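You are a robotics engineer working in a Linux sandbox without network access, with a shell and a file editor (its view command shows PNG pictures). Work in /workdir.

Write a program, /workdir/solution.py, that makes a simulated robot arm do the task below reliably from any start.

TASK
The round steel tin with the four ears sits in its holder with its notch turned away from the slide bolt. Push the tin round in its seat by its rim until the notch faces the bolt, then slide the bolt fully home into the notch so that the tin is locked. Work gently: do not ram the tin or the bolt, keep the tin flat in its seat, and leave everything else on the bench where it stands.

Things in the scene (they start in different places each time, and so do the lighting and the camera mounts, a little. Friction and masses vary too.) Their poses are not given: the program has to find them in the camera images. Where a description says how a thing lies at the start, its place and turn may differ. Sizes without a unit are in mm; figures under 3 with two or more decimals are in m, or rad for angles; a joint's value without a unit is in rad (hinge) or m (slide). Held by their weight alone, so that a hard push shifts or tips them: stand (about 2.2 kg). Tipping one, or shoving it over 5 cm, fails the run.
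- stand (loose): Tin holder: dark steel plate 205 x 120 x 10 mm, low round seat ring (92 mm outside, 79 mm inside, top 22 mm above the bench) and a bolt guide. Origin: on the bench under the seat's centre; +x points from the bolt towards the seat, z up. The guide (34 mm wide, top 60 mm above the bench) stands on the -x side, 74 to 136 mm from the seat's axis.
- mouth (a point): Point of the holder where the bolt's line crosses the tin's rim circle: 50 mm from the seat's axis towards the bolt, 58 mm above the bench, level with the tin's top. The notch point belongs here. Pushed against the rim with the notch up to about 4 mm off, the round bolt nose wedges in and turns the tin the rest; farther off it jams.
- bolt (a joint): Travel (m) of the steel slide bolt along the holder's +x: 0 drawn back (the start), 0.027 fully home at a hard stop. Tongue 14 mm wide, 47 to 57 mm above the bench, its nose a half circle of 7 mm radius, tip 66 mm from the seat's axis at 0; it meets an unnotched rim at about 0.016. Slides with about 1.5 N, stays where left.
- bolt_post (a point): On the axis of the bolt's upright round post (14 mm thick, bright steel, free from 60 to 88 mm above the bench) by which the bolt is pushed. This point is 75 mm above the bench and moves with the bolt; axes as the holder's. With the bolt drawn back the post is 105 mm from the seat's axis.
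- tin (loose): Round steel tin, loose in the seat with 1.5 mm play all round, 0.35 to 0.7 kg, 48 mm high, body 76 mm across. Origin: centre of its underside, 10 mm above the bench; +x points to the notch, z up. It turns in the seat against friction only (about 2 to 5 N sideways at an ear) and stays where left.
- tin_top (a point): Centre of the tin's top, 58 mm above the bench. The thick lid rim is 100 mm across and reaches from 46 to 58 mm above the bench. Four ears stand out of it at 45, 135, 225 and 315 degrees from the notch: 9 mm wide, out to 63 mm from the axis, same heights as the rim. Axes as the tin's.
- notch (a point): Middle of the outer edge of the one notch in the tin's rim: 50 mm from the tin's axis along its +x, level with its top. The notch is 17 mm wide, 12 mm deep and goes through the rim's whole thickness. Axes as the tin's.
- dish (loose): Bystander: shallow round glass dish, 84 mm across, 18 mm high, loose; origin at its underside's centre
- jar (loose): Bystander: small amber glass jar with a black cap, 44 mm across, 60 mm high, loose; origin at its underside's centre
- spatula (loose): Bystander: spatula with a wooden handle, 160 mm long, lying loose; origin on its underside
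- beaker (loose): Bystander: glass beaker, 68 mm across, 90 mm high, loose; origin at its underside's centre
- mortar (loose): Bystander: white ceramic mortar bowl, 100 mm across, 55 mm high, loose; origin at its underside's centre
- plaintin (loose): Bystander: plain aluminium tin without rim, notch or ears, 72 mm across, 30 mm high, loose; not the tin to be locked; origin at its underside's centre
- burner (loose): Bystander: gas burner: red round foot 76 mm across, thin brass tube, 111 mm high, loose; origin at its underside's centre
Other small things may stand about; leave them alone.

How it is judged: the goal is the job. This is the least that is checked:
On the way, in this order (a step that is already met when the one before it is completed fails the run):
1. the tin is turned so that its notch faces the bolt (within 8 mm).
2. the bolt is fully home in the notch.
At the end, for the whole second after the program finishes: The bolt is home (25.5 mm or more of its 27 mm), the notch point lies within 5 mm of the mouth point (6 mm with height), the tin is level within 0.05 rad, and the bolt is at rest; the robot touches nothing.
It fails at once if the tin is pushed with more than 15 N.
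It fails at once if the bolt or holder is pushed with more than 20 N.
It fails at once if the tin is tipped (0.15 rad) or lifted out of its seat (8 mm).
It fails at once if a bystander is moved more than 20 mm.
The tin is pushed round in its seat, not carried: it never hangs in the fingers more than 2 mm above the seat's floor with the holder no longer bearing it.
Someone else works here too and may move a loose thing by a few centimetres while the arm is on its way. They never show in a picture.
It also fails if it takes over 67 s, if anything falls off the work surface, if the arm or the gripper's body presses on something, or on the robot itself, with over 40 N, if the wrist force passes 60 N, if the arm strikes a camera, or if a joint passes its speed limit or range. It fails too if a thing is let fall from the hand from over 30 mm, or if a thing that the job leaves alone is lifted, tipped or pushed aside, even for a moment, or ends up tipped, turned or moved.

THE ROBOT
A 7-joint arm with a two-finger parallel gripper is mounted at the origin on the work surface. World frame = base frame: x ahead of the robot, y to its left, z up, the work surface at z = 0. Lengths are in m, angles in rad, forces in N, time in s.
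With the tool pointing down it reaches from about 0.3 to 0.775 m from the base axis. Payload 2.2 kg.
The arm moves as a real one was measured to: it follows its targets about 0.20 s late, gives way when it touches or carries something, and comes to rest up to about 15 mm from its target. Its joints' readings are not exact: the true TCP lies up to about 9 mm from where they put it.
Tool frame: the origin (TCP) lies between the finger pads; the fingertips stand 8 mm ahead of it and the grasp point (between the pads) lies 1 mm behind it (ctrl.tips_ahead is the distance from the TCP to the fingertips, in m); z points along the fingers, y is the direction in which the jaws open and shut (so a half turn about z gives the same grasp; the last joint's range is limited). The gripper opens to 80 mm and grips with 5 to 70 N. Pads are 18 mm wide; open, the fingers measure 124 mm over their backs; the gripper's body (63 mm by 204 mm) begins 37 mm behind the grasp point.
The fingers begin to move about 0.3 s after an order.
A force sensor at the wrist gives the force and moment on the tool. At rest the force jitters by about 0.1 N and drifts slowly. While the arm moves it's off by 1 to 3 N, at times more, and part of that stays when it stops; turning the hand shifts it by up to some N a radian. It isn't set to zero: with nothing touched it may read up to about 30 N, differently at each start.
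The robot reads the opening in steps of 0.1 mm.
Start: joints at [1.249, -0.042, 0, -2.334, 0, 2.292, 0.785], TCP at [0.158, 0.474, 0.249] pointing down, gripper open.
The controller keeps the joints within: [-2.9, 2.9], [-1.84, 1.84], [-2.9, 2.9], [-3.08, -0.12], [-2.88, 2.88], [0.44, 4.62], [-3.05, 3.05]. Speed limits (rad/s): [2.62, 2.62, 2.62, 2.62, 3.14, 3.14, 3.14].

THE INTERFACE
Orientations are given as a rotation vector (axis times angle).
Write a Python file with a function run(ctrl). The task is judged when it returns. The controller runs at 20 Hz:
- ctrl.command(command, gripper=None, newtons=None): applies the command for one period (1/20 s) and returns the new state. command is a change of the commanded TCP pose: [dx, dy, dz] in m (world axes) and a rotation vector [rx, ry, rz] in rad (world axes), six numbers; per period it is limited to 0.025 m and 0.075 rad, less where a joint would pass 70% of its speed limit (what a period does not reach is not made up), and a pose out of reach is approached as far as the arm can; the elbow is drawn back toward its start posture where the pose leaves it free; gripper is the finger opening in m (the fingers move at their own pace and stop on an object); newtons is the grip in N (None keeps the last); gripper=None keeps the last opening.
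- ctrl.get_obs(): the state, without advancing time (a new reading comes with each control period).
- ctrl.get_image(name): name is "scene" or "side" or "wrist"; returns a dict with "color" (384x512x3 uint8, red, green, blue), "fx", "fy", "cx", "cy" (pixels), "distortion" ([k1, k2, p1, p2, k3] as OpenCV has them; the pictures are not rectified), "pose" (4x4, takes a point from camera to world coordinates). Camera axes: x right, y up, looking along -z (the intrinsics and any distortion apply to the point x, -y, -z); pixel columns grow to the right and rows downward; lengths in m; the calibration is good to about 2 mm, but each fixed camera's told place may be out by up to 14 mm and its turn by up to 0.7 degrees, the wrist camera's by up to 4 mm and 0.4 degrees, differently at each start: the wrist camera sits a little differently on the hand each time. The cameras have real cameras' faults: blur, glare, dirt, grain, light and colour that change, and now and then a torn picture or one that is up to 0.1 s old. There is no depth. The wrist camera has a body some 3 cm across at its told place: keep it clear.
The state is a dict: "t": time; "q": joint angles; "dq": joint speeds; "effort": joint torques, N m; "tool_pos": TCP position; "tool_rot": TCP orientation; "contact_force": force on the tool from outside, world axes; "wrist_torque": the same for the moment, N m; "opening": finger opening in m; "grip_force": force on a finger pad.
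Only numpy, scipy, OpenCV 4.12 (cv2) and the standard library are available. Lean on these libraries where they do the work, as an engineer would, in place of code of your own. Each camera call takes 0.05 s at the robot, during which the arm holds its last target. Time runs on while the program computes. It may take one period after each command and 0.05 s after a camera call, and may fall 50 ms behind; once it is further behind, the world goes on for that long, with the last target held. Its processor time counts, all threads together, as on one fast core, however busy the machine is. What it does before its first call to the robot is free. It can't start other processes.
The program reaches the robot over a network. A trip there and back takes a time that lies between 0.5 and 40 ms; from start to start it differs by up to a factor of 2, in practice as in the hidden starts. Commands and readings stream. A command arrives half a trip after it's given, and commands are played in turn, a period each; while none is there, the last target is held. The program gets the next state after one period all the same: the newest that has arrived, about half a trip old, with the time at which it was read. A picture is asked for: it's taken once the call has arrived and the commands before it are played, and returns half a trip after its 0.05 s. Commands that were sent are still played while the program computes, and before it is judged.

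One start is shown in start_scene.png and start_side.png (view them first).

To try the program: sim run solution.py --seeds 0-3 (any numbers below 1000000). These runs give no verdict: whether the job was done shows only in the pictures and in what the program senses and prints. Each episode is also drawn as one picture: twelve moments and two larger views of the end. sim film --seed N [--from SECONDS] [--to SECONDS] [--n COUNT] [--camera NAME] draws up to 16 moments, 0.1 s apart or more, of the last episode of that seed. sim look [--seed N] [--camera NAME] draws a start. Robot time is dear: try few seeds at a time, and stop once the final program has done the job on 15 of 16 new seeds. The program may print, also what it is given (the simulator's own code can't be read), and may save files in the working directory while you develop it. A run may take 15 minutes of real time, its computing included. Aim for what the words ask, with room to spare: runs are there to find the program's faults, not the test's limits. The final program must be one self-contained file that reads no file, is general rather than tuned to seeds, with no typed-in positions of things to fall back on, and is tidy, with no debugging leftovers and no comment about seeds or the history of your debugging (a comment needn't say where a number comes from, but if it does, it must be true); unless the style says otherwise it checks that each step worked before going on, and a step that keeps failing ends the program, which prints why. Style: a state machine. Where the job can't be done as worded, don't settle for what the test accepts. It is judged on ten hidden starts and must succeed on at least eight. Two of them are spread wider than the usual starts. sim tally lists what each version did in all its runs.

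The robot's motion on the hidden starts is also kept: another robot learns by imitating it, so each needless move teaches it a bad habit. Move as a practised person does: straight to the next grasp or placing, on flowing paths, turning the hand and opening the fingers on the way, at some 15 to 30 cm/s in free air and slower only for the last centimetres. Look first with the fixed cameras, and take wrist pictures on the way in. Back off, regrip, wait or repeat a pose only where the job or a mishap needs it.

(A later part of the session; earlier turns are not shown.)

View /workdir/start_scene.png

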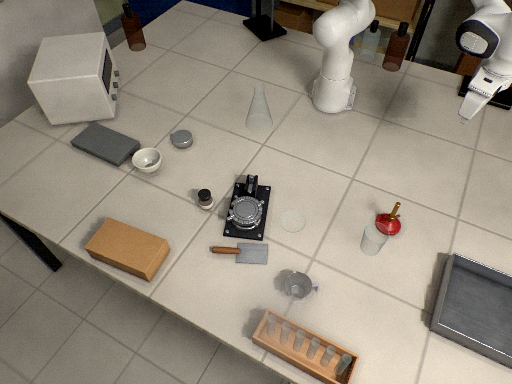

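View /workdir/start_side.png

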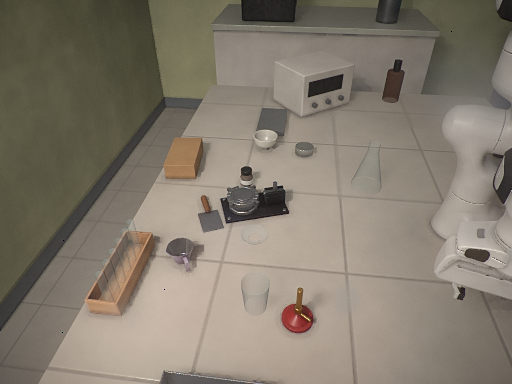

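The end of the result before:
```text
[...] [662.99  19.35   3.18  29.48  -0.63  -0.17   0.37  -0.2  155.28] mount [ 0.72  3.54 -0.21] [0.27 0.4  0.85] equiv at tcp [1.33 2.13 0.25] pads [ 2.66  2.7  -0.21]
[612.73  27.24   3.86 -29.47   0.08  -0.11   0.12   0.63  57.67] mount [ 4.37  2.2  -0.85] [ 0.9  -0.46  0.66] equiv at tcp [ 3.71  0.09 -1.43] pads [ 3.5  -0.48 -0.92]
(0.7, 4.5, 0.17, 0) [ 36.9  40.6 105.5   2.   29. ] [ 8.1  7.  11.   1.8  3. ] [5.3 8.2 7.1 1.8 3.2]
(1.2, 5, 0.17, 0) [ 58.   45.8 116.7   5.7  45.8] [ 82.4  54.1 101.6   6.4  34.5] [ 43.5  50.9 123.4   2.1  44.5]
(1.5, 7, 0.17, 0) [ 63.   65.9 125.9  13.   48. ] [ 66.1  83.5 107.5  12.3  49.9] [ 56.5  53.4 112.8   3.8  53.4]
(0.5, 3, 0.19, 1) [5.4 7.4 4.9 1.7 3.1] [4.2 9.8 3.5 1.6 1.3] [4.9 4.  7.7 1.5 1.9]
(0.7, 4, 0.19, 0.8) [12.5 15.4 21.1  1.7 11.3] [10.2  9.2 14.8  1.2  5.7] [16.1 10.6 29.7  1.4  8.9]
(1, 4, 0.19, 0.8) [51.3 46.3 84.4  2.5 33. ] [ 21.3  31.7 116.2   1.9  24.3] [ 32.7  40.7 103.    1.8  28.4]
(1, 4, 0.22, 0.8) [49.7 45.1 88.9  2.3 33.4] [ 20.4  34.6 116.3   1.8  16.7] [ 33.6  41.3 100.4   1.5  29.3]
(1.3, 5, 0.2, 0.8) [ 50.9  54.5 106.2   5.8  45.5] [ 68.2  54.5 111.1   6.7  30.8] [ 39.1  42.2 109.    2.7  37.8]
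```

```bash
cd /workdir; sed -i 's/0.0087, -0.0015$/0.0085, -0.0015/; s|opening / 2 - 0.0004|opening / 2 - 0.0005|' dev/vis.py
python - <<'E'
s=open('dev/probe1.py').read()
a=s.index("    cur=go(line(cur,np.r_[xy,0.19")
s=s[:a]+'''    cur=go(line(cur,np.r_[xy,0.15,yaw]),2.5,0.02,hold=4)
    for d in [(.024,0,0,0),(0,0,.024,0),(0,.024,0,.07),(-.024,0,0,0),(0,-.024,0,-.07),(0,0,-.024,0)]:
        cur=cur+d
        for i in range(12): step(cur)
    for i in range(100):
        t=i/20; step(cur+np.array([.018*np.sin(2*t+.9*t*t),.018*np.sin(1.3*t+.7*t*t),.018*np.sin(11*t-.9*t*t),.08*np.sin(3*t+.5*t*t)]))
    pickle.dump(out,open('/workdir/data/p_9id.pkl','wb'))
'''
open('dev/probe2.py','w').write(s)
E
sim run dev/probe2.py --seeds 3; python - <<'E'
import pickle,numpy as np
np.set_printoptions(precision=1,suppress=True,linewidth=200)
L=pickle.load(open('data/p_9id.pkl','rb'))['log']
for k,ax in enumerate([0,2,1,0,1,2]):
    i=53+12*k;print(ax,np.array([o['tool_pos'][ax]-L[i][0][ax] for x,o in L[i:i+13]])*1e3)
E
python dev/t7.py; python dev/t8.py
```

```text
seed 3: ran (13.36 s, 0.16 s of it while the program computed)
  peaks (forces smoothed over 0.04 s; joint_speed as a share of its limit): {'wrist_N': 2.05, 'joint_speed': 0.23}
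seed 3 drawn, picture: /workdir/pics/film_7_3.png
1 run
0 [-6.2 -4.7 -4.4 -3.   1.   5.8  9.8 12.8 14.7 16.  16.7 17.1 17.3]
2 [-0.8 -1.1 -1.3 -0.4  2.5  6.6 10.7 14.  16.4 17.8 18.4 18.5 18.2]
1 [ 0.8  0.8  0.9  2.7  7.8 14.3 20.3 24.6 27.1 28.1 28.2 27.8 27.1]
0 [ -1.   -1.   -1.   -1.8  -4.8  -8.4 -11.5 -13.9 -15.5 -16.6 -17.3 -17.8 -18.1]
1 [  1.1   1.1   1.   -0.7  -5.2 -11.  -16.7 -21.5 -24.8 -26.6 -27.1 -26.6 -25.7]
2 [ -5.   -5.1  -5.2  -6.2  -9.1 -13.2 -17.2 -20.5 -22.7 -24.  -24.5 -24.6 -24.6]
[5.482 5.137 2.815 1.189 1.077 5.123]
[ 51.563  23.539  97.813  24.363  35.181  35.922  12.537  10.47    4.799  19.083   6.935   6.623   4.774   2.033   0.422   0.717   0.231   0.88    0.703   0.707   0.287 209.045   6.494  15.981
   0.943   0.104   2.646   1.554] [0.804 1.01  0.929 0.451 0.35  0.399]
(0.7, 4.5, 0.17, 0) [ 8.3 10.5  6.7  2.   3.7] [8.6 9.3 9.2 1.8 5. ] [4.3 8.2 5.  1.9 2.7]
(1.2, 5, 0.17, 0) [54.9 53.2 56.1  5.9 45.7] [58.9 53.8 96.8  5.6 53.8] [38.1 39.  76.8  1.7 39. ]
(1.5, 7, 0.17, 0) [59.9 60.8 98.3  5.2 60.8] [94.  59.6 97.8  7.7 46. ] [68.2 67.3 84.1  5.5 40. ]
(0.5, 3, 0.19, 1) [4.6 9.3 5.8 1.7 2.6] [ 4.7 10.4  3.   1.6  0.8] [4.3 4.2 8.7 1.6 2.3]
(0.7, 4, 0.19, 0.8) [7.2 9.  5.  1.7 3.1] [7.  8.6 3.7 1.1 2.3] [5.7 5.9 8.  1.4 2.8]
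(1, 4, 0.19, 0.8) [17.5 10.5  6.1  2.5  8.7] [10.7  8.  11.   1.7  3.6] [ 6.9 10.9 16.3  1.2  2.6]
(1, 4, 0.22, 0.8) [17.7 10.2  5.8  2.3  8.6] [10.7  8.9 12.   1.5  3.7] [ 6.9 11.  16.9  1.   2.2]
(1.3, 5, 0.2, 0.8) [53.3 51.7 55.9  5.8 38.4] [58.4 47.3 81.   5.7 47.3] [38.2 36.6 95.7  2.3 22.3]
```

```bash
cd /workdir; cat > dev/t8.py <<'E'
import sys;sys.path.insert(0,'dev')
from fake import *
np.set_printoptions(precision=1,suppress=True,linewidth=200)
def down(yaw): return Rotation.from_euler('xz',[np.pi,yaw])
def lim(v,m): return v*min(1,m/(np.linalg.norm(v)+1e-12))
P=np.load('dev/arm.npy')
ALT=np.array([73.946,6.49,110.093,21.747,35.851,55.597,11.627,13.529,1.248,19.414,6.487,7.02,6.536,1.842,0.643,0.37,0.296,0.947,0.694,1.098,0.256,272.101,5.76,20.137,0.74,0.112,3.842,0.916])
def trial(KP,KI,KD,FF,KE,W,LOAD,rate,c,a0,da,load,alt=False,**kw):
    arc=lambda a,z:np.r_[c-.063*np.array([np.cos(a),np.sin(a)]),z,a]
    S=lambda u:(lambda u:u*u*(3-2*u))(np.clip(u,0,1))
    Ta=abs(da)/rate*1.5
    def ref(t): return arc(a0+da*S((t-3)/Ta),.058+.1*(1-S(t/3)))+np.array([-.05,.1,0,.3])*(1-S(t/2))
    q=Q0.copy();q[0]=0;x=ref(0);q[6]-=x[3]
    for _ in range(30):
        T,J=fk(q,.2112);q+=.5*np.linalg.pinv(J)@np.r_[x[:3]-T[:3,3],(down(x[3])*Rotation.from_matrix(T[:3,:3]).inv()).as_rotvec()]
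    f=Fake(q=q,**kw)
    if alt: f.P=ALT
    o=f.get_obs();tp=x[:3];tr=down(x[3]);trim=np.zeros(6);last=0;E=[];i=0;h=np.zeros(7);ep=np.zeros(6);dl=0;JJ=[]
    while o['t']<3+Ta+.5:
        t=o['t'];dt=max(t-last,.05);last=t;T=.115 if i%6==5 else .05
        x=ref(t-.08);tt=t+(T-.05)/2;v=(ref(tt+.05)-ref(tt-.05))/.1;a=(ref(tt+.05)+ref(tt-.05)-2*ref(tt))/.0025
        e=np.r_[x[:3]-o['tool_pos'],(down(x[3])*Rotation.from_rotvec(o['tool_rot']).inv()).as_rotvec()]
        J=fk(o['q'],.2112)[1];Ji=np.linalg.pinv(J);dq=o['dq']+Ji@(np.r_[v[:3],0,0,v[3]]+KE*e-J@o['dq']);h+=(np.tanh(dq/W)-h)*.5
        tan=np.array([np.sin(x[3]),-np.cos(x[3]),0]);w=-np.sign(da)*tan*np.clip((abs(x[3]-a0)-.08)/.05,0,1);f.ext=w*load
        ff=J@np.linalg.solve((J.T*np.repeat(P[21:23],3))@J+np.diag(P[:7]),FF*P[14:21]*h-J[:3].T@w*LOAD)
        trim+=KI*e*dt;u=KP*e+trim+ff+KD*(e-ep)/dt;ep=e;y=ref(tt)+.155*v+.018*a*[1,1,1,.4]
        d=lim(y[:3]+u[:3]-tp,.024);r=lim((Rotation.from_rotvec(u[3:])*down(y[3])*tr.inv()).as_rotvec(),.072);tp=tp+d;tr=Rotation.from_rotvec(r)*tr
        o=f.command(np.r_[d,r]);i+=1;JJ.append(u[:3])
        if i%6==0: f.adv(.065);o=f.get_obs()
        if t>2.3:E.append([e[0]*np.cos(x[3])+e[1]*np.sin(x[3]),e[:3]@tan,e[2],e[5]*.0573])
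    E=np.abs(E)*1e3;return np.r_[E.max(0),E[-8:,1].max(),np.diff(JJ,2,axis=0).std()*1e3]
cases=[(np.array([.55,0]),2.8,-2.,2,{}),(np.array([.68,.1]),.8,1.5,5,dict(scale=1.15,delay=.015)),(np.array([.62,-.1]),-1.9,1.1,3.5,dict(alt=True))]
def f(g): return ' '.join([str(g)]+[str(trial(*g,c,a,d,l,**k)) for c,a,d,l,k in cases])
from multiprocessing import Pool
G=[(.3,2,0,1,0,.01,3.5,.7),(.5,3,0,1,0,.01,3.5,.7),(.7,3,.08,1,0,.01,3.5,.7),(1,4,.12,1,0,.01,3.5,.7),(.7,3,.08,1,1.5,.02,3.5,.7),(.5,2,.08,1,1.5,.02,3.5,.7),(.5,2,.08,1,3,.02,3.5,.7),(.7,3,.08,1,1,.01,3.5,.7),(.7,3,.08,1,1,.01,0,.7),(.7,3,.08,1,1,.01,3.5,.45),(1,4,.12,0,1,.01,0,.45),(.7,2,.1,.9,1,.015,3.5,.6)]
print('\n'.join(Pool(4).map(f,G)))
E
OMP_NUM_THREADS=1 python dev/t8.py
```

```text
(0.3, 2, 0, 1, 0, 0.01, 3.5, 0.7) [2.9 5.3 1.4 0.7 1.2 0.4] [3.  7.2 3.3 0.7 1.  0.7] [1.3 4.4 3.4 0.5 1.7 0.5]
(0.5, 3, 0, 1, 0, 0.01, 3.5, 0.7) [2.9 5.1 1.8 0.6 0.9 0.4] [3.4 6.8 3.6 0.5 1.1 0.8] [2.1 4.2 3.7 0.5 2.5 0.5]
(0.7, 3, 0.08, 1, 0, 0.01, 3.5, 0.7) [2.2 4.6 0.8 0.3 0.9 0.6] [2.9 7.  3.6 0.5 0.9 1.2] [0.9 2.8 2.9 0.5 1.1 0.8]
(1, 4, 0.12, 1, 0, 0.01, 3.5, 0.7) [2.4 4.8 1.  0.4 0.5 1.3] [ 9.1  7.  10.5  0.7  5.8  4. ] [13.   8.3 22.7  0.8  6.   5.9]
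(0.7, 3, 0.08, 1, 1.5, 0.02, 3.5, 0.7) [2.5 4.4 2.1 0.3 0.9 0.6] [3.  6.9 4.2 0.6 0.4 1.2] [0.8 3.4 2.6 0.6 0.8 0.7]
(0.5, 2, 0.08, 1, 1.5, 0.02, 3.5, 0.7) [2.9 4.2 2.1 0.3 1.1 0.5] [3.  6.8 3.7 0.8 0.6 0.9] [0.8 4.1 2.7 0.7 1.2 0.6]
(0.5, 2, 0.08, 1, 3, 0.02, 3.5, 0.7) [2.9 4.1 1.6 0.3 1.  0.5] [2.9 6.8 3.7 0.8 0.5 0.9] [0.9 4.1 2.9 0.7 1.1 0.6]
(0.7, 3, 0.08, 1, 1, 0.01, 3.5, 0.7) [2.2 4.7 0.7 0.3 0.9 0.6] [2.9 7.  3.5 0.5 0.8 1.2] [0.9 2.8 2.8 0.5 1.  0.8]
(0.7, 3, 0.08, 1, 1, 0.01, 0, 0.7) [1.7 4.2 0.9 0.4 0.7 0.4] [ 5.  10.7  4.5  0.5  0.3  0.9] [2.9 6.4 3.6 0.5 1.7 0.7]
(0.7, 3, 0.08, 1, 1, 0.01, 3.5, 0.45) [1.4 4.4 0.9 0.3 0.5 0.5] [2.4 5.  1.5 0.3 0.2 0.8] [1.1 2.5 3.9 0.3 1.5 0.8]
(1, 4, 0.12, 0, 1, 0.01, 0, 0.45) [3.3 5.1 3.5 0.4 1.  1. ] [ 6.4 10.3 10.5  0.9  1.2  3.2] [17.1 10.7 35.3  1.1 10.   8.3]
(0.7, 2, 0.1, 0.9, 1, 0.015, 3.5, 0.6) [2.8 4.2 2.3 0.3 1.2 0.6] [3.1 6.4 3.1 0.7 0.5 1.1] [1.5 4.4 3.9 0.6 1.7 1. ]
```

```bash
cd /workdir; python - <<'E'
v=open('dev/vis.py').read().replace("    fit_edges.res = target - jacobian @ step  #DEV\n","")
head='''"""Turns the eared tin in its seat until its notch faces the slide bolt, then slides the bolt home.

The fixed cameras find the holder. From then on an edge model of holder, tin and bolt is fitted to
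wrist pictures taken on the move. The fingers straddle an ear without gripping it and one pad pushes
it round; then the closed fingers push the bolt's post.
"""
from collections import namedtuple
from enum import Enum, auto

'''
tail='''

def search(view, x):
    """A fresh first guess from this picture alone, for a holder that is not where x has it."""
    x = x.copy()
    x[TILT] = x[PLAY] = 0
    x[:2], _ = find_circles(view, x[:2], x[2] + TIN_TOP, (RIM_R, BODY_R), 0.09, 0.00125, view.hidden)
    yaws = x[YAW] + np.radians(np.arange(-30, 31, 2))
    x[YAW] = yaws[np.argmax(sweep(view, x, np.vstack([PLATE_EDGES[::2], TONGUE_EDGES[::2]]), YAW, yaws, 3))]
    turns = x[TURN] + np.radians(np.arange(-44, 45, 2))
    x[TURN] = turns[np.argmax(sweep(view, x, EAR_EDGES, TURN, turns, 1))]
    return x


def notch_evidence(view, x):
    """How unlike the rim beside it each of the four places between the ears looks; NaN where hidden."""
    radius, across = np.meshgrid(np.linspace(0.040, 0.0485, 6),
                                 np.add.outer([-0.0145, 0, 0.0145], np.linspace(-0.004, 0.004, 7)))
    patch = np.stack([np.sqrt(radius ** 2 - across ** 2), across, np.full_like(radius, TIN_TOP)], -1).reshape(-1, 3)
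    evidence = np.full(4, np.nan)
    for k in range(4):
        points = to_world(x, spin(patch, k * np.pi / 2), TIN)
        if view.clear(points, view.hidden).all():
            shade = np.log(view.read(view.project(points)[None]) + view.floor)
            left, middle, right = np.median(shade.reshape(3, 7, 6), axis=1)
            evidence[k] = np.abs(middle - np.median([left, middle, right], axis=0)).mean()
    return evidence


def find_jar(view, x):
    """Where the jar's black cap is, if it shows near the holder."""
    holder = [to_world(x, solid) for solid in (PLATE_SOLID, GUIDE_SOLID, circle(EAR_R, TIN_TOP))]
    z = x[2] + JAR_TOP
    xy, score = find_circles(view, x[:2], z, (JAR_R - 0.001,), 0.16, 0.002, view.cover(view.hidden, holder))
    inside, outside = (np.median(view.read(view.project(circle(r * JAR_R, z, x=xy[0], y=xy[1]))[None]))
                       for r in (0.6, 1.4))
    return xy if score > 0.25 and inside < 0.6 * outside else None


def find_burner(shot, view):
    """Where the burner's red foot is, if it shows."""
    step, colour = 0.006, shot["color"].astype(np.float32)
    half = np.round(WORKSPACE_HALF / step).astype(int)
    red = np.float32(colour[..., 0] > 2.5 * colour[..., 1:].max(axis=2) + 10)
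    _, share, _, at = cv2.minMaxLoc(cv2.blur(view.read(view.plan(WORKSPACE_CENTRE, half, step, 0.01), red), (10, 10)))
    return WORKSPACE_CENTRE + (at - half) * step if share > 0.4 else None


def holder_template(eye, xy, yaw, step, half):
    """Shades and mask of the holder with its tin on the bench, seen from eye and mapped onto a level grid."""
    shade = np.full((2 * half + 1,) * 2, 255, np.uint8)
    for solid, tone in ((PLATE_SOLID, 0), (GUIDE_SOLID, 20), (TIN_SOLID, 170)):
        rays = spin(solid, yaw) + [*xy, 0] - eye
        flat = eye[:2] + rays[:, :2] * (PLATE_TOP - eye[2]) / rays[:, 2:]
        hull = cv2.convexHull(np.int32(np.round(((flat - xy) / step + half) * 16)))
        cv2.fillConvexPoly(shade, hull, tone, shift=4)
    band = cv2.getStructuringElement(cv2.MORPH_ELLIPSE, (2 * round(0.02 / step) + 1,) * 2)
    return np.float32(shade), np.float32(cv2.dilate(np.uint8(shade < 255), band))


def match_holder(view, xy, reach, yaws, step):
    """Score, place and heading of the best template match within reach of xy."""
    half, n = round(0.2 / step), np.round(np.asarray(reach) / step).astype(int)
    plan = np.sqrt(view.read(view.plan(xy, n + half, step, PLATE_TOP)))
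    matches = []
    for yaw in yaws:
        shade, mask = holder_template(view.eye, xy, yaw, step, half)
        score = cv2.matchTemplate(plan, shade, cv2.TM_CCOEFF_NORMED, mask=mask)
        _, best, _, at = cv2.minMaxLoc(np.where(np.abs(score) <= 1, score, 0))
        matches.append((best, xy + (at - n) * step, wrap(yaw)))
    return max(matches, key=lambda match: match[0])


def find_holder(view):
    _, xy, yaw = match_holder(view, WORKSPACE_CENTRE, WORKSPACE_HALF, np.radians(np.arange(0, 360, 12)), 0.008)
    return match_holder(view, xy, (0.024, 0.024), yaw + np.radians(np.arange(-10, 11, 2.5)), 0.004)


# ---------------------------------------------------------------- tracking
Fit = namedtuple("Fit", "x quality rim_share")


def variances(place, yaw, play, turn, bolt):
    """Prior covariance of the estimate from standard deviations in mm and degrees."""
    return np.diag(np.r_[np.full(3, place / 1e3), np.radians([yaw, 0.4, 0.4]), np.full(2, play / 1e3),
                         np.radians(turn), bolt / 1e3] ** 2)


class Tracker:
    """Keeps the estimate up to date from wrist pictures.

    It lives in the frame of the arm's own readings, so their error cancels when the hand is steered by it.
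    """

    GOOD_FIT = 0.55

    def __init__(self, arm):
        self.arm = arm
        self.x = np.zeros(10)
        self.mount, self.mount_shift = np.eye(4), np.zeros(3)
        self.jar = None
        self.forget()

    def forget(self):
        self.locked = False
        self.misses = 0
        self.steady = 0  # pictures in a row that agreed with the estimate
        self.evidence, self.looks = np.zeros(4), np.zeros(4)

    def calibrate(self, shot):
        """Finds how far the camera sits from its told place by where the pads show. Needs the arm at rest."""
        self.mount = np.linalg.inv(self.arm.tool_frame()) @ shot["pose"]
        view, shift = View(dict(shot, pose=self.mount)), np.zeros(3)
        for reach in (20, 5):
            shift, match = fit_edges(view, pad_edges(self.arm.obs["opening"]), lambda s, points, _: points - s,
                                     shift, np.zeros(3), np.eye(3) * 0.004 ** 2, reach)
        self.mount_shift = shift
        return match.mean() > 0.45 and np.linalg.norm(shift) < 0.008

    def update(self, shot, touching):
        view = View(shot)
        tool = view.pose @ np.linalg.inv(self.mount)
        view.pose[:3, 3] += tool[:3, :3] @ self.mount_shift
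        fingers = [solid @ tool[:3, :3].T + tool[:3, 3] for solid in finger_solids(self.arm.obs["opening"])]
        view.hidden = view.cover(view.hidden, fingers)

        fits = []
        if self.locked:
            fits.append(self.fit(view, self.x, variances(0.8, 0.4, 0.4, 2 if touching == TIN else 1,
                                                         2 if touching == SLIDE else 0.3)))
        if touching is None:
            fresh = self.fit(view, search(view, self.x), variances(6, 3, 0.8, 3, 0.5))
            if fresh.rim_share > 0.7 and all(fresh.quality > fit.quality + 0.03 for fit in fits):
                fits = [fresh]
        if not fits or fits[0].quality < self.GOOD_FIT:
            self.misses += 1
            return
        x = fits[0].x
        agrees = np.linalg.norm(x[POS] - self.x[POS]) < 0.004 and abs(x[TURN] - self.x[TURN]) < 0.08
        self.x, self.locked, self.misses, self.steady = x, True, 0, self.steady + 1 if agrees else 0
        if touching is None and fits[0].rim_share > 0.7:
            self.weigh_notch(notch_evidence(view, x))
            jar = find_jar(view, x)
            self.jar = self.jar if jar is None else jar

    @staticmethod
    def fit(view, x, covariance):
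        prior = x.copy()
        prior[TILT] = 0
        prior[PLAY] = limit(x[PLAY], SEAT_PLAY)
        for reach in (12, 5):
            edges = visible_edges(view, x)
            if len(edges) < 20:
                return Fit(x, 0.0, 0.0)
            x, match = fit_edges(view, edges, to_world, x, prior, covariance, reach)
        return Fit(x, match.mean(), view.clear(to_world(x, circle(RIM_R, TIN_TOP)), view.hidden).mean())

    def weigh_notch(self, evidence):
        """The ears give the turn only up to quarter turns: picks the quarter that looks most like the notch."""
        self.evidence += np.nan_to_num(evidence)
        self.looks += np.isfinite(evidence)
        best = np.argmax(self.evidence / np.maximum(self.looks, 1))
        self.x[TURN] = wrap(self.x[TURN] + best * np.pi / 2)
        self.evidence, self.looks = np.roll(self.evidence, -best), np.roll(self.looks, -best)

    @property
    def notch_found(self):
        mean = self.evidence / np.maximum(self.looks, 1)
        return (mean[0] - 2 * mean[1:].max()) * self.looks.min() > 0.15

    @property
    def turn_left(self):
        """The turn that would bring the middle of the notch onto the bolt's line."""
        return wrap(self.x[PLAY][1] / ((RIM_R + BODY_R) / 2) - self.x[TURN])


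# ---------------------------------------------------------------- the arm
def limit(vector, size):
    return vector * min(1.0, size / (np.linalg.norm(vector) + 1e-12))


def braking_speed(distance, braking):
    """Speed from which the hand comes smoothly to rest within the distance."""
    soft = 0.18 * braking
    return np.sqrt(2 * braking * abs(distance) + soft ** 2) - soft


def pointing_down(yaw):
    return Rotation.from_euler("xz", [np.pi, yaw])


class Arm:
    """Makes the lagging, sticky arm follow a reference pose (x, y, z, yaw) with the tool pointing down."""

    PERIOD = 0.05
    LINKS = [(0, 0.333, 0), (0, 0, -1), (0, 0.316, 1), (0.0825, 0, 1), (-0.0825, 0.384, -1), (0, 0, 1),
             (0.088, 0, 1)]  # modified Denavit-Hartenberg a, d and twist in quarter turns
    # Response of the arm, fitted to recordings of free motion.
    JOINT_STIFFNESS = np.diag([52.0, 24, 98, 24, 35, 36, 12.5])
    TOOL_STIFFNESS = np.diag([210.0] * 3 + [6.5] * 3)
    FRICTION = np.array([0.42, 0.72, 0.23, 0.88, 0.70, 0.71, 0.29])
    DELAY, LAG, INERTIA = 0.08, 0.155, np.array([0.018, 0.018, 0.018, 0.007])
    KP, KI, KD = 0.5, 2.5, 0.05

    def __init__(self, ctrl):
        self.ctrl = ctrl
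        self.obs = ctrl.get_obs()
        frame = self.tool_frame()
        self.target, self.target_rot = frame[:3, 3], Rotation.from_matrix(frame[:3, :3])
        self.ref = np.r_[self.target, np.arctan2(frame[1, 0], frame[0, 0])]
        self.speed, self.acceleration = np.zeros(4), np.zeros(4)
        self.error, self.trim, self.sliding = np.zeros(6), np.zeros(6), np.zeros(7)
        self.force = np.array(self.obs["contact_force"])
        self.time, self.opening = self.obs["t"], None

    def tool_frame(self):
        frame = np.eye(4)
        frame[:3, :3], frame[:3, 3] = Rotation.from_rotvec(self.obs["tool_rot"]).as_matrix(), self.obs["tool_pos"]
        return frame

    @property
    def pose(self):
        frame = self.tool_frame()
        return np.r_[frame[:3, 3], self.ref[3] + wrap(np.arctan2(frame[1, 0], frame[0, 0]) - self.ref[3])]

    def jacobian(self):
        rotation, origin, columns = np.eye(3), np.zeros(3), []
        for (a, d, twist), angle in zip(self.LINKS, self.obs["q"]):
            origin = origin + a * rotation[:, 0]
            rotation = rotation @ Rotation.from_euler("XZ", [twist * np.pi / 2, angle]).as_matrix()
            origin = origin + d * rotation[:, 2]
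            columns.append(np.r_[np.cross(rotation[:, 2], self.obs["tool_pos"] - origin), rotation[:, 2]])
        return np.column_stack(columns)

    @staticmethod
    def reaches(pose):
        last_joint = np.pi / 4 + np.arctan2(pose[1], pose[0]) - pose[3]
        return abs(last_joint) < 2.9 and 0.3 < np.hypot(*pose[:2]) < 0.77

    def picture(self, camera):
        shot = self.ctrl.get_image(camera)
        self.obs = self.ctrl.get_obs()
        return shot

    def move(self, speed, push):
        """One control period: eases the reference towards the speed, expecting to exert the force push."""
        dt, self.time = np.clip(self.obs["t"] - self.time, self.PERIOD, 0.15), self.obs["t"]
        self.ref = self.ref + self.speed * dt
        change = speed - self.speed
        change = np.r_[limit(change[:3], 0.6 * dt), limit(change[3], 3.5 * dt)]
        self.speed = self.speed + change
        self.acceleration += 0.4 * (change / dt - self.acceleration)

        due = self.ref - self.DELAY * self.speed
        error = np.r_[due[:3] - self.obs["tool_pos"],
                      (pointing_down(due[3]) * Rotation.from_rotvec(self.obs["tool_rot"]).inv()).as_rotvec()]
        trim = self.trim + self.KI * error * dt
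        self.trim = np.r_[limit(trim[:3], 0.02), limit(trim[3:], 0.05)]
        offset = self.KP * error + self.trim + self.KD * (error - self.error) / dt + self.give(error, push)
        self.error = error

        lead = self.ref + self.LAG * self.speed + self.INERTIA * self.acceleration
        shift = limit(lead[:3] + offset[:3] - self.target, 0.024)
        aim = Rotation.from_rotvec(offset[3:]) * pointing_down(lead[3])
        turn = limit((aim * self.target_rot.inv()).as_rotvec(), 0.073)
        self.target, self.target_rot = self.target + shift, Rotation.from_rotvec(turn) * self.target_rot
        self.obs = self.ctrl.command(np.r_[shift, turn], gripper=self.opening, newtons=20)
        self.force += 0.6 * (self.obs["contact_force"] - self.force)

    def give(self, error, push):
        """How far joint friction and the push would leave the tool short of its target."""
        jacobian, rates = self.jacobian(), self.obs["dq"]
        wanted = np.r_[self.speed[:3], 0, 0, self.speed[3]] + error
        rates = rates + np.linalg.pinv(jacobian) @ (wanted - jacobian @ rates)
        self.sliding += 0.5 * (np.tanh(rates / 0.01) - self.sliding)
        stiffness = jacobian.T @ self.TOOL_STIFFNESS @ jacobian + self.JOINT_STIFFNESS
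        return jacobian @ np.linalg.solve(stiffness, self.FRICTION * self.sliding + jacobian[:3].T @ push)


# ---------------------------------------------------------------- the job
STRADDLE = 0.020                      # finger opening around an ear
SLACK = STRADDLE / 2 - EAR_HALF       # from a centred ear to either pad
HAND_R = RIM_R + 0.009 + 0.004        # the pads, 18 mm wide, pass 4 mm outside the rim
LOOK_TIPS, EAR_TIPS, POST_TIPS, CLEAR_TIPS = 0.180, 0.050, 0.072, 0.108  # fingertip heights
CRUISE, CREEP, YAW_RATE, TURN_RATE = 0.28, 0.04, 1.1, 0.55
EAR_FORCE, BOLT_FORCE, STOP_FORCE, BUMP_FORCE, JAM_FORCE = 3.0, 1.5, 5.0, 6.0, 10.0
ALIGNED = 0.003 / RIM_R               # within this turn the bolt's round nose finds the notch
HOME = 0.026
MISHAPS_ALLOWED, TIME_ALLOWED = 4, 62.0

# ear: its angle from the notch; facing: the hand's yaw less the yaw that puts the camera over the tin;
# short: the part of the turn that is left to a later stroke.
Stroke = namedtuple("Stroke", "ear facing short")


class State(Enum):
    LOCATE = auto()
    APPROACH = auto()
    STRADDLE_EAR = auto()
    TURN_TIN = auto()
    REACH_POST = auto()
    SLIDE_BOLT = auto()
    WITHDRAW = auto()
    DONE = auto()


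class Mishap(Exception):
    """A step did not work."""


class Job:
    """The state machine: each state's method does its step, checks it and returns the next state."""

    def __init__(self, ctrl):
        self.arm = Arm(ctrl)
        self.tracker = Tracker(self.arm)
        self.tips_ahead = ctrl.tips_ahead
        self.burner = self.stroke = None
        self.periods = 0

    def run(self):
        steps = {State.LOCATE: self.locate, State.APPROACH: self.approach, State.STRADDLE_EAR: self.straddle_ear,
                 State.TURN_TIN: self.turn_tin, State.REACH_POST: self.reach_post,
                 State.SLIDE_BOLT: self.slide_bolt, State.WITHDRAW: self.withdraw}
        state, mishaps = State.LOCATE, 0
        while state is not State.DONE:
            try:
                state = steps[state]()
            except Mishap as mishap:
                mishaps += 1
                print(f"{state.name} did not work: {mishap}")
                self.rise()
                if mishaps > MISHAPS_ALLOWED or self.arm.time > TIME_ALLOWED:
                    print("Giving up: the tin is not known to be locked.")
                    return
                state = State.LOCATE if state in (State.LOCATE, State.APPROACH) else State.APPROACH
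        print(f"Tin locked: the bolt is seen at {1e3 * self.tracker.x[BOLT]:.1f} mm.")

    # ---- states
    def locate(self):
        """Finds the holder and the burner with the fixed cameras."""
        shots = [self.arm.picture(name) for name in ("scene", "side")]
        views = [View(shot) for shot in shots]
        (score, xy, yaw), (_, other_xy, _) = sorted(map(find_holder, views), key=lambda match: -match[0])
        if score < 0.55:
            raise Mishap("the fixed cameras do not show the holder")
        self.tracker.x[:2] = (xy + other_xy) / 2 if np.linalg.norm(xy - other_xy) < 0.06 else xy
        self.tracker.x[YAW] = yaw
        self.burner = find_burner(shots[1], views[1])
        if not self.tracker.calibrate(self.arm.picture("wrist")):
            raise Mishap("the wrist camera does not show the finger pads")
        return State.APPROACH

    def approach(self):
        """Heads for a spot above the tin, but only until the wrist camera has found the notch."""
        self.tracker.forget()
        self.arm.opening, yaw = STRADDLE, self.arm.ref[3]
        for _ in self.within(7, "the wrist camera does not show the tin's notch"):
            if self.tracker.notch_found:
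                return State.REACH_POST if abs(self.tracker.turn_left) < ALIGNED else State.STRADDLE_EAR
            goal = np.r_[self.hand_pose([0, 0, LOOK_TIPS], 0)[:3], yaw]
            self.step(self.speed_towards(goal), look=np.linalg.norm((goal - self.arm.pose)[:2]) < 0.19)

    def straddle_ear(self):
        """Swoops down until an ear stands between the pads."""
        tracker, planned_for, rest = self.tracker, None, self.arm.force.copy()
        for _ in self.within(9, "the hand does not get to the ear"):
            if planned_for is None or (np.abs(wrap(tracker.x - planned_for))[[0, 1, TURN]] > [0.01, 0.01, 0.2]).any():
                self.stroke, planned_for = self.plan_stroke(), tracker.x.copy()
            goal = self.ear_pose(tracker.x[TURN] + self.stroke.ear, self.stroke.facing)
            if self.arm.pose[2] < goal[2] + 0.002:
                return State.TURN_TIN
            if tracker.misses > 3:
                raise Mishap("lost sight of the tin")
            miss = max(self.miss(goal), 0 if tracker.steady and not tracker.misses else 0.006)
            rest = self.guard_descent(rest, TIN_TOP)
            if self.tips > TIN_TOP:
                goal[2] += np.interp(miss, [0.003, 0.006, 0.04, 0.2], [0, 0.02, 0.06, 0.16])
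            self.step(self.speed_towards(goal, creep_below=TIN_TOP))

    def turn_tin(self):
        """Pushes the ear along its circle, then eases the pad off it."""
        tracker, arm, (ear, facing, short) = self.tracker, self.arm, self.stroke
        way, rest = np.sign(wrap(tracker.turn_left - short)), arm.force.copy()
        pushed_to = tracker.x[TURN] + ear
        goal = pushed_to + wrap(tracker.turn_left - short)
        angle = self.ear_angle(arm.ref, pushed_to, way)
        for _ in self.within(12, "the tin does not get round"):
            angle = self.ear_angle(arm.ref, angle, way)
            gain = way * (self.ear_angle(arm.pose, angle, way) - pushed_to)
            if gain > 0:
                pushed_to += way * gain
                tracker.x[TURN] += way * gain
            left = way * (np.pi / 2 + wrap(way * (tracker.turn_left - short) - np.pi / 2))
            if way * left < 0.012:
                break
            if abs(tracker.x[TURN] + ear - pushed_to) > 0.15 or tracker.misses > 6:
                raise Mishap("the tin is not seen to follow the pad")
            if np.linalg.norm(arm.force - rest) > JAM_FORCE:
                self.ease_off(pushed_to)
                raise Mishap("the tin takes too much force")
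            goal += 0.3 * (pushed_to + left - goal)
            rate = np.sign(goal - angle) * min(braking_speed(goal - angle, 0.6), TURN_RATE if gain > -0.01 else 0.3)
            here = self.ear_pose(angle, facing, way)
            along = (self.ear_pose(angle + 0.01, facing, way) - here) / 0.01
            push = way * EAR_FORCE * along[:3] / HAND_R * np.interp(gain, [-0.04, -0.005], [0, 1])
            self.step(rate * along + 3 * (here - arm.ref), push, TIN)
        self.ease_off(pushed_to)
        if short == 0:
            return State.REACH_POST
        self.rise()
        return State.STRADDLE_EAR

    def reach_post(self):
        """Arches over the post to just behind it, shutting the fingers and checking the notch on the way."""
        tracker, rest = self.tracker, self.arm.force.copy()
        for _ in self.within(9, "the hand does not get behind the post"):
            goal = self.post_pose(tracker.x[BOLT] - 0.008)
            miss = self.miss(goal)
            if tracker.misses > 6:
                raise Mishap("lost sight of the tin")
            if miss < 0.02 and tracker.steady and abs(tracker.turn_left) > ALIGNED:
                raise Mishap("the notch does not face the bolt")
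            if miss < 0.005 and self.arm.pose[2] < goal[2] + 0.004:
                return State.SLIDE_BOLT
            rest = self.guard_descent(rest, POST_TOP) if miss < 0.02 else self.arm.force.copy()
            goal[2] += np.interp(miss, [0.004, 0.009], [0, CLEAR_TIPS - POST_TIPS])
            speed = self.speed_towards(goal, creep_below=POST_TIPS)
            if miss > 0.02:
                speed[[0, 1, 3]] *= np.interp(self.tips, [TIN_TOP + 0.002, POST_TOP + 0.004], [0, 1])
            if self.tips > TIN_TOP + 0.002:
                self.arm.opening = 0.0
            self.step(speed)

    def slide_bolt(self):
        """Pushes the post until the bolt meets its stop."""
        tracker, arm = self.tracker, self.arm
        rest, pushed_to = arm.force.copy(), tracker.x[BOLT]
        for _ in self.within(7, "the bolt does not reach its stop"):
            along = np.r_[spin([1, 0, 0], tracker.x[YAW]), 0]
            travel, aim = ((pose - self.post_pose(0)) @ along for pose in (arm.pose, arm.ref))
            if travel < pushed_to - 0.003:
                rest = arm.force.copy()
            if travel > pushed_to:
                tracker.x[BOLT] = min(tracker.x[BOLT] + travel - pushed_to, BOLT_TRAVEL)
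                pushed_to = travel
            resistance = (rest - arm.force) @ along[:3]
            if resistance > (STOP_FORCE if tracker.x[BOLT] > HOME - 0.001 else JAM_FORCE) or aim > BOLT_TRAVEL + 0.007:
                return State.WITHDRAW
            speed = np.interp(aim, [0.008, 0.015, 0.022, 0.026], [0.03, 0.02, 0.02, 0.01])
            self.step(speed * along + 3 * (self.post_pose(aim) - arm.ref), BOLT_FORCE * along[:3] * (aim > 0), SLIDE)

    def withdraw(self):
        """Draws back and up from the post, and confirms the lock from the pictures on the way."""
        tracker = self.tracker
        self.arm.relax()
        goal = self.post_pose(tracker.x[BOLT] - 0.012)
        for _ in self.within(3, "the hand does not come off the post"):
            if self.miss(goal) < 0.010:
                break
            self.step(self.speed_towards(goal), touching=SLIDE)
        goal[2] += CLEAR_TIPS - POST_TIPS
        for _ in self.within(4, "the wrist camera does not show the bolt"):
            if abs(self.arm.pose[2] - goal[2]) < 0.003 and not tracker.misses:
                break
            self.step(self.speed_towards(goal), touching=SLIDE)
        if tracker.x[BOLT] < HOME or abs(tracker.turn_left) > ALIGNED:
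            raise Mishap(f"the bolt is seen at only {1e3 * tracker.x[BOLT]:.1f} mm")
        return State.DONE

    # ---- poses
    @property
    def tips(self):
        """Height of the fingertips above the bench."""
        return self.arm.pose[2] - self.tips_ahead - self.tracker.x[2]

    def hand_pose(self, tips, yaw):
        """The arm's pose for a fingertip point and a yaw given in the holder's frame."""
        x = self.tracker.x
        return np.r_[x[POS] + spin(tips, x[YAW]) + [0, 0, self.tips_ahead], x[YAW] + yaw]

    def ear_pose(self, angle, facing, way=0):
        """Straddling an ear that stands at the angle from the bolt: centred, or pushing it either way."""
        centre = np.r_[limit(self.tracker.x[PLAY], SEAT_PLAY), 0]
        return self.hand_pose(centre + spin([-HAND_R, -way * SLACK, EAR_TIPS], angle), angle + facing)

    def ear_angle(self, pose, near, way):
        """The inverse of ear_pose, unwrapped to lie close to near."""
        x = self.tracker.x
        inward = spin(x[POS] - pose[:3], -x[YAW])[:2] + limit(x[PLAY], SEAT_PLAY)
        return near + wrap(np.arctan2(inward[1], inward[0]) - np.arctan(way * SLACK / HAND_R) - near)

    def post_pose(self, travel):
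        """The shut fingers against the post, with the camera over the notch."""
        return self.hand_pose([POST_X + travel - BOLT_R - 0.009, 0, POST_TIPS], 0)

    def plan_stroke(self):
        """Picks the ear and the way to face it that get furthest in one stroke, with least turning of the hand."""
        turn, options = self.tracker.turn_left, []
        sweeps = np.linspace(0, turn, 19)
        for ear in EARS:
            start = self.tracker.x[TURN] + ear
            for half_turns in range(-4, 3):
                facing, done = half_turns * np.pi, 0
                while done < len(sweeps) and self.has_room(start + sweeps[done], facing):
                    done += 1
                if done > 1:
                    yaw, short = self.ear_pose(start, facing)[3], turn - sweeps[done - 1]
                    cost = (abs(yaw - self.arm.ref[3]) + 0.7 * abs(start + facing + turn)
                            + 1.0 * (half_turns % 2)  # with the camera outside, less of the tin shows
                            + 10 * (short != 0) + 20 * max(abs(short), abs(turn) / 3))
                    options.append((cost, Stroke(ear, facing, short)))
        if not options:
            raise Mishap("no ear can be reached")
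        return min(options)[1]

    def has_room(self, angle, facing):
        """Whether the hand can straddle an ear at the angle, clear of guide, jar and burner."""
        pose = self.ear_pose(angle, facing)

        def clearance(xy, half_size):
            return np.linalg.norm(np.maximum(np.abs(spin([*(xy - pose[:2]), 0], -pose[3])[:2]) - half_size, 0))

        return (self.arm.reaches(pose) and abs(wrap(angle)) > np.radians(41)
                and (self.tracker.jar is None or clearance(self.tracker.jar, (0.009, 0.032)) > JAR_R + 0.008)
                and (self.burner is None or clearance(self.burner, (0.032, 0.108)) > 0.03))

    # ---- motion
    def within(self, seconds, complaint):
        """Loops until the time is up, which is a mishap."""
        deadline = min(self.arm.obs["t"] + seconds, TIME_ALLOWED)
        while self.arm.time <= deadline:
            yield
        raise Mishap(complaint)

    def step(self, speed, push=np.zeros(3), touching=None, look=True):
        """One control period, with a wrist picture after every few."""
        self.arm.move(speed, push)
        self.periods += 1
        if look and self.periods >= (5 if self.tracker.notch_found else 3):
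            self.periods = 0
            self.tracker.update(self.arm.picture("wrist"), touching)

    def miss(self, goal):
        """How far the fingers are from standing right above the goal."""
        gap = goal - self.arm.pose
        return np.hypot(*gap[:2]) + 0.04 * abs(gap[3])

    def speed_towards(self, goal, creep_below=0.0):
        """Speed that ends travel and turn together, and sinks slowly once the tips are below the height."""
        gap = goal - self.arm.ref
        level, turning_time = np.hypot(*gap[:2]), abs(gap[3]) / YAW_RATE
        across = min(CRUISE, braking_speed(level, 0.35), 1.3 * level / (turning_time + 1e-6))
        above = max(self.arm.ref[2] - self.hand_pose([0, 0, creep_below], 0)[2], 0)
        vertical = min(0.15, braking_speed(gap[2], 0.35), np.inf if gap[2] > 0 else CREEP + 2 * above)
        return np.r_[limit(np.r_[gap[:2] * across / (level + 1e-9), np.sign(gap[2]) * vertical], CRUISE),
                     np.sign(gap[3]) * min(YAW_RATE, braking_speed(gap[3], 2.5))]

    def guard_descent(self, rest, top):
        """Follows the force reading while the tips are above top; below it, a rise is a bump."""
        if self.tips > top + 0.006:
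            return self.arm.force.copy()
        if self.arm.force[2] - rest[2] > BUMP_FORCE:
            raise Mishap("the fingers came down on something")
        return rest

    def ease_off(self, angle):
        """Takes the pad off the ear, so that rising does not drag the tin up."""
        self.arm.relax()
        goal = self.ear_pose(angle, self.stroke.facing)
        for _ in range(20):
            if self.miss(goal) < 0.6 * SLACK:
                break
            self.step(self.speed_towards(goal), look=False)

    def rise(self):
        """Lifts the fingers clear of the holder and comes to rest."""
        self.arm.relax()
        goal = self.arm.pose + [0, 0, max(CLEAR_TIPS - self.tips, 0), 0]
        for _ in range(30):
            if self.arm.pose[2] > goal[2] - 0.005 and np.linalg.norm(self.arm.speed) < 0.05:
                break
            self.step(self.speed_towards(goal), look=False)


def run(ctrl):
    cv2.setNumThreads(1)
    Job(ctrl).run()
'''
tail=tail.replace('''    def move(self, speed, push):''','''    def relax(self):
        """Drops the pressure built up against whatever the hand touches."""
        self.ref, self.speed, self.error, self.trim = self.pose, np.zeros(4), np.zeros(6), np.zeros(6)

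    def move(self, speed, push):''')
a=v.index('def find_rim');b=v.index('def sweep')
v=v[:a]+'''def find_circles(view, xy, z, radii, reach, step, hidden):
    """Centre and score (0..1) of the best set of level concentric circles within reach of xy."""
    half, n = round(max(radii) / step) + 4, round(reach / step)
    pixels = view.plan(xy, half + n, step, z)
    plan = np.log(view.read(pixels) + view.floor)
    slope = (cv2.Sobel(plan, -1, 1, 0) + 1j * cv2.Sobel(plan, -1, 0, 1)) / 4
    field = slope ** 2 / (np.abs(slope) ** 2 + 0.1 ** 2) * (view.read(pixels, hidden) == 0)
    grid = step * np.arange(-half, half + 1)
    spoke = grid + 1j * grid[:, None]
    rings = sum(np.exp(-0.5 * ((np.abs(spoke) - r) / 0.0015) ** 2) for r in radii)
    kernel = rings / rings.sum() * np.exp(2j * np.angle(spoke))
    score = sum(cv2.matchTemplate(np.float32(part(field)), np.float32(part(kernel)), cv2.TM_CCORR)
                for part in (np.real, np.imag))
    _, best, _, at = cv2.minMaxLoc(score)
    return xy + step * (np.array(at) - n), best


'''+v[b:]
v=v.replace("return start + step, np.linalg.inv(normal), match","return start + step, match").replace("Returns the parameters, their covariance and how","Returns the parameters and how")
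v=v.replace("GUIDE_SOLID =","PLATE_SOLID = box(PLATE_X, PLATE_Y, (0, PLATE_TOP))\nGUIDE_SOLID =",1)
v=v.replace("PAD_HALF, PAD_Z = 0.0085, -0.0015\n","""SEAT_PLAY = 0.0015
JAR_R, JAR_TOP = 0.022, 0.060
PAD_HALF, PAD_Z = 0.0085, -0.0015  # a pad as it shows in pictures, in the tool frame
WORKSPACE_CENTRE, WORKSPACE_HALF = np.array([0.53, 0.0]), np.array([0.3, 0.5])  # the part of the bench searched
""")
open('solution.py','w').write(head+v+tail)
E
cat > dev/rec_tail.py <<'E'

import pickle, traceback, time as _time
def run(ctrl):
    cv2.setNumThreads(1)
    R=dict(steps=[],shots=[],fixed=[]);cur=['']
    job=Job(ctrl)
    for n in 'locate approach straddle_ear turn_tin reach_post slide_bolt withdraw rise ease_off'.split():
        def mk(n,f):
            def g(*a):
                cur[0]=n;return f(*a)
            return g
        setattr(job,n,mk(n,getattr(job,n)))
    mv,up,pic,ft=job.arm.move,job.tracker.update,job.arm.picture,job.tracker.fit;fits=[]
    def move(s,p):
        mv(s,p);a=job.arm
        R['steps'].append(dict(st=cur[0],obs=a.obs,ref=a.ref.copy(),err=a.error.copy(),pose=a.pose,x=job.tracker.x.copy(),target=a.target.copy(),speed=a.speed.copy(),stroke=job.stroke and tuple(job.stroke)))
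    def fit(*a):
        f=ft(*a);fits.append(tuple(f));return f
    def update(shot,touching):
        T=job.tracker;x0=T.x.copy();fits.clear();t=_time.process_time();up(shot,touching)
        R['shots'].append(dict(st=cur[0],shot=shot,obs=job.arm.obs,touching=touching,x0=x0,x=T.x.copy(),fits=list(fits),ev=T.evidence/np.maximum(T.looks,1),misses=T.misses,jar=T.jar,ms=(_time.process_time()-t)*1e3))
    def picture(n):
        s=pic(n)
        if cur[0]=='locate':R['fixed'].append((n,s))
        return s
    job.arm.move,job.tracker.update,job.arm.picture,job.tracker.fit=move,update,picture,fit
    try: job.run()
    except Exception: traceback.print_exc();print(traceback.format_exc())
    finally:
        R.update(mount=job.tracker.mount,shift=job.tracker.mount_shift,burner=job.burner)
        k=int(abs(R['fixed'][0][1]['pose'][0][3])*1e7)%100000;print('rec',k);pickle.dump(R,open('/workdir/data/r_%d.pkl'%k,'wb'))
E
cat > dev/go.sh <<'E'
cd /workdir; cat solution.py $2 dev/rec_tail.py > dev/rec.py; sim run dev/rec.py --seeds $1 | tee dev/last.txt
E
cat > dev/show.py <<'E'
import sys;sys.path.insert(0,'/workdir')
from solution import *
import pickle
np.set_printoptions(precision=1,suppress=True,linewidth=220,floatmode='fixed')
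U=np.array([1e3]*3+[57.3]*3+[1e3]*2+[57.3,1e3])
def mkview(R,s):
    v=View(s['shot']);T=v.pose@np.linalg.inv(R['mount']);v.pose[:3,3]+=T[:3,:3]@R['shift']
    v.hidden=v.cover(v.hidden,[q@T[:3,:3].T+T[:3,3] for q in finger_solids(s['obs']['opening'])]);return v
def draw(R,s,dots=True):
    v=mkview(R,s);im=s['shot']['color'][...,::-1].astype(float);im=np.uint8((im/np.percentile(im,99.5)).clip(0,1)**.65*255).copy();E=visible_edges(v,s['x'])
    if dots:
        for p in v.project(to_world(s['x'],E[:,:3],E[:,7])): cv2.circle(im,np.int32(p.round()),1,(0,0,255),-1)
    cv2.putText(im,'%.1f %s'%(s['obs']['t'],s['st']),(5,18),0,.6,(0,255,0),2);return im
if __name__=='__main__':
    R=pickle.load(open(f'/workdir/data/r_{sys.argv[1]}.pkl','rb'));n=int(sys.argv[2]);print(R['shift']*1e3,R['burner'],R['steps'][-1]['stroke'])
    f0=R['steps'][0]['obs']['contact_force']
    for s in (R['steps'][::n] if n else []):
        x=s['x'];p=spin(s['pose'][:3]-x[:3],-x[3])*1e3;y=s['pose'][3]
        print('%5.2f %-8s'%(s['obs']['t'],s['st'][:8]),p-[0,0,8],'r %.1f yaw %.0f'%(np.hypot(*(p[:2]-x[6:8]*1e3)),np.degrees(y-x[3])),'v %.0f'%(1e3*np.linalg.norm(s['speed'][:3])),'err',spin(s['err'][:3],-y)*1e3,'F',spin(s['obs']['contact_force']-f0,-y),(x*U)[8:])
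    for s in R['shots']:
        print('%5.2f %-8s'%(s['obs']['t'],s['st'][:8]),s['x']*U,['%.2f/%.1f'%f[1:3] for f in s['fits']],(s['ev']*100).astype(int),s['misses'],None if s['jar'] is None else (spin([*(s['jar']-s['x'][:2]),0],-s['x'][3])[:2]*1e3).astype(int),int(s['ms']))
    S=R['shots'];ims=[draw(R,S[i]) for i in np.linspace(0,len(S)-1,12).astype(int)]
    cv2.imwrite('/workdir/dev/m.png',np.vstack([np.hstack(ims[i*4:i*4+4]) for i in range(3)]))
E
cat > dev/t9.py <<'E'
import sys;sys.path.insert(0,'dev')
from show import *
import glob,time,types,solution
cv2.setNumThreads(1)
ne=solution.notch_evidence
def ne2(*a):
    e=ne(*a);print('   ev',e*100,end=' ');return e
solution.notch_evidence=ne2
for f,g in zip(sorted(glob.glob('data/s_*')),sorted(glob.glob('data/p_*'))):
    d=pickle.load(open(f,'rb'));p=pickle.load(open(g,'rb'))
    job=Job(types.SimpleNamespace(get_obs=lambda:d['obs'],get_image=lambda n:d[n][0],tips_ahead=.008));job.locate();T=job.tracker;print(T.mount_shift*1e3,job.burner*1e3)
    for s in p['shots'][4:18]:
        job.arm.obs=s['obs'];t=time.time();T.update(s,None);print((T.x*U)[[0,1,2,3,8]],T.misses,T.notch_found,T.jar is not None and (T.jar-T.x[:2])*1e3,int((time.time()-t)*1e3))
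    t=time.time();print(np.degrees(job.plan_stroke()),time.time()-t)
E
python dev/t9.py
```

```text
Traceback (most recent call last):
  File "/workdir/dev/t9.py", line 11, in <module>
    job=Job(types.SimpleNamespace(get_obs=lambda:d['obs'],get_image=lambda n:d[n][0],tips_ahead=.008));job.locate();T=job.tracker;print(T.mount_shift*1e3,job.burner*1e3)
                                                                                                                                                          ~~~~~~~~~~^~~~
TypeError: unsupported operand type(s) for *: 'NoneType' and 'float'
```

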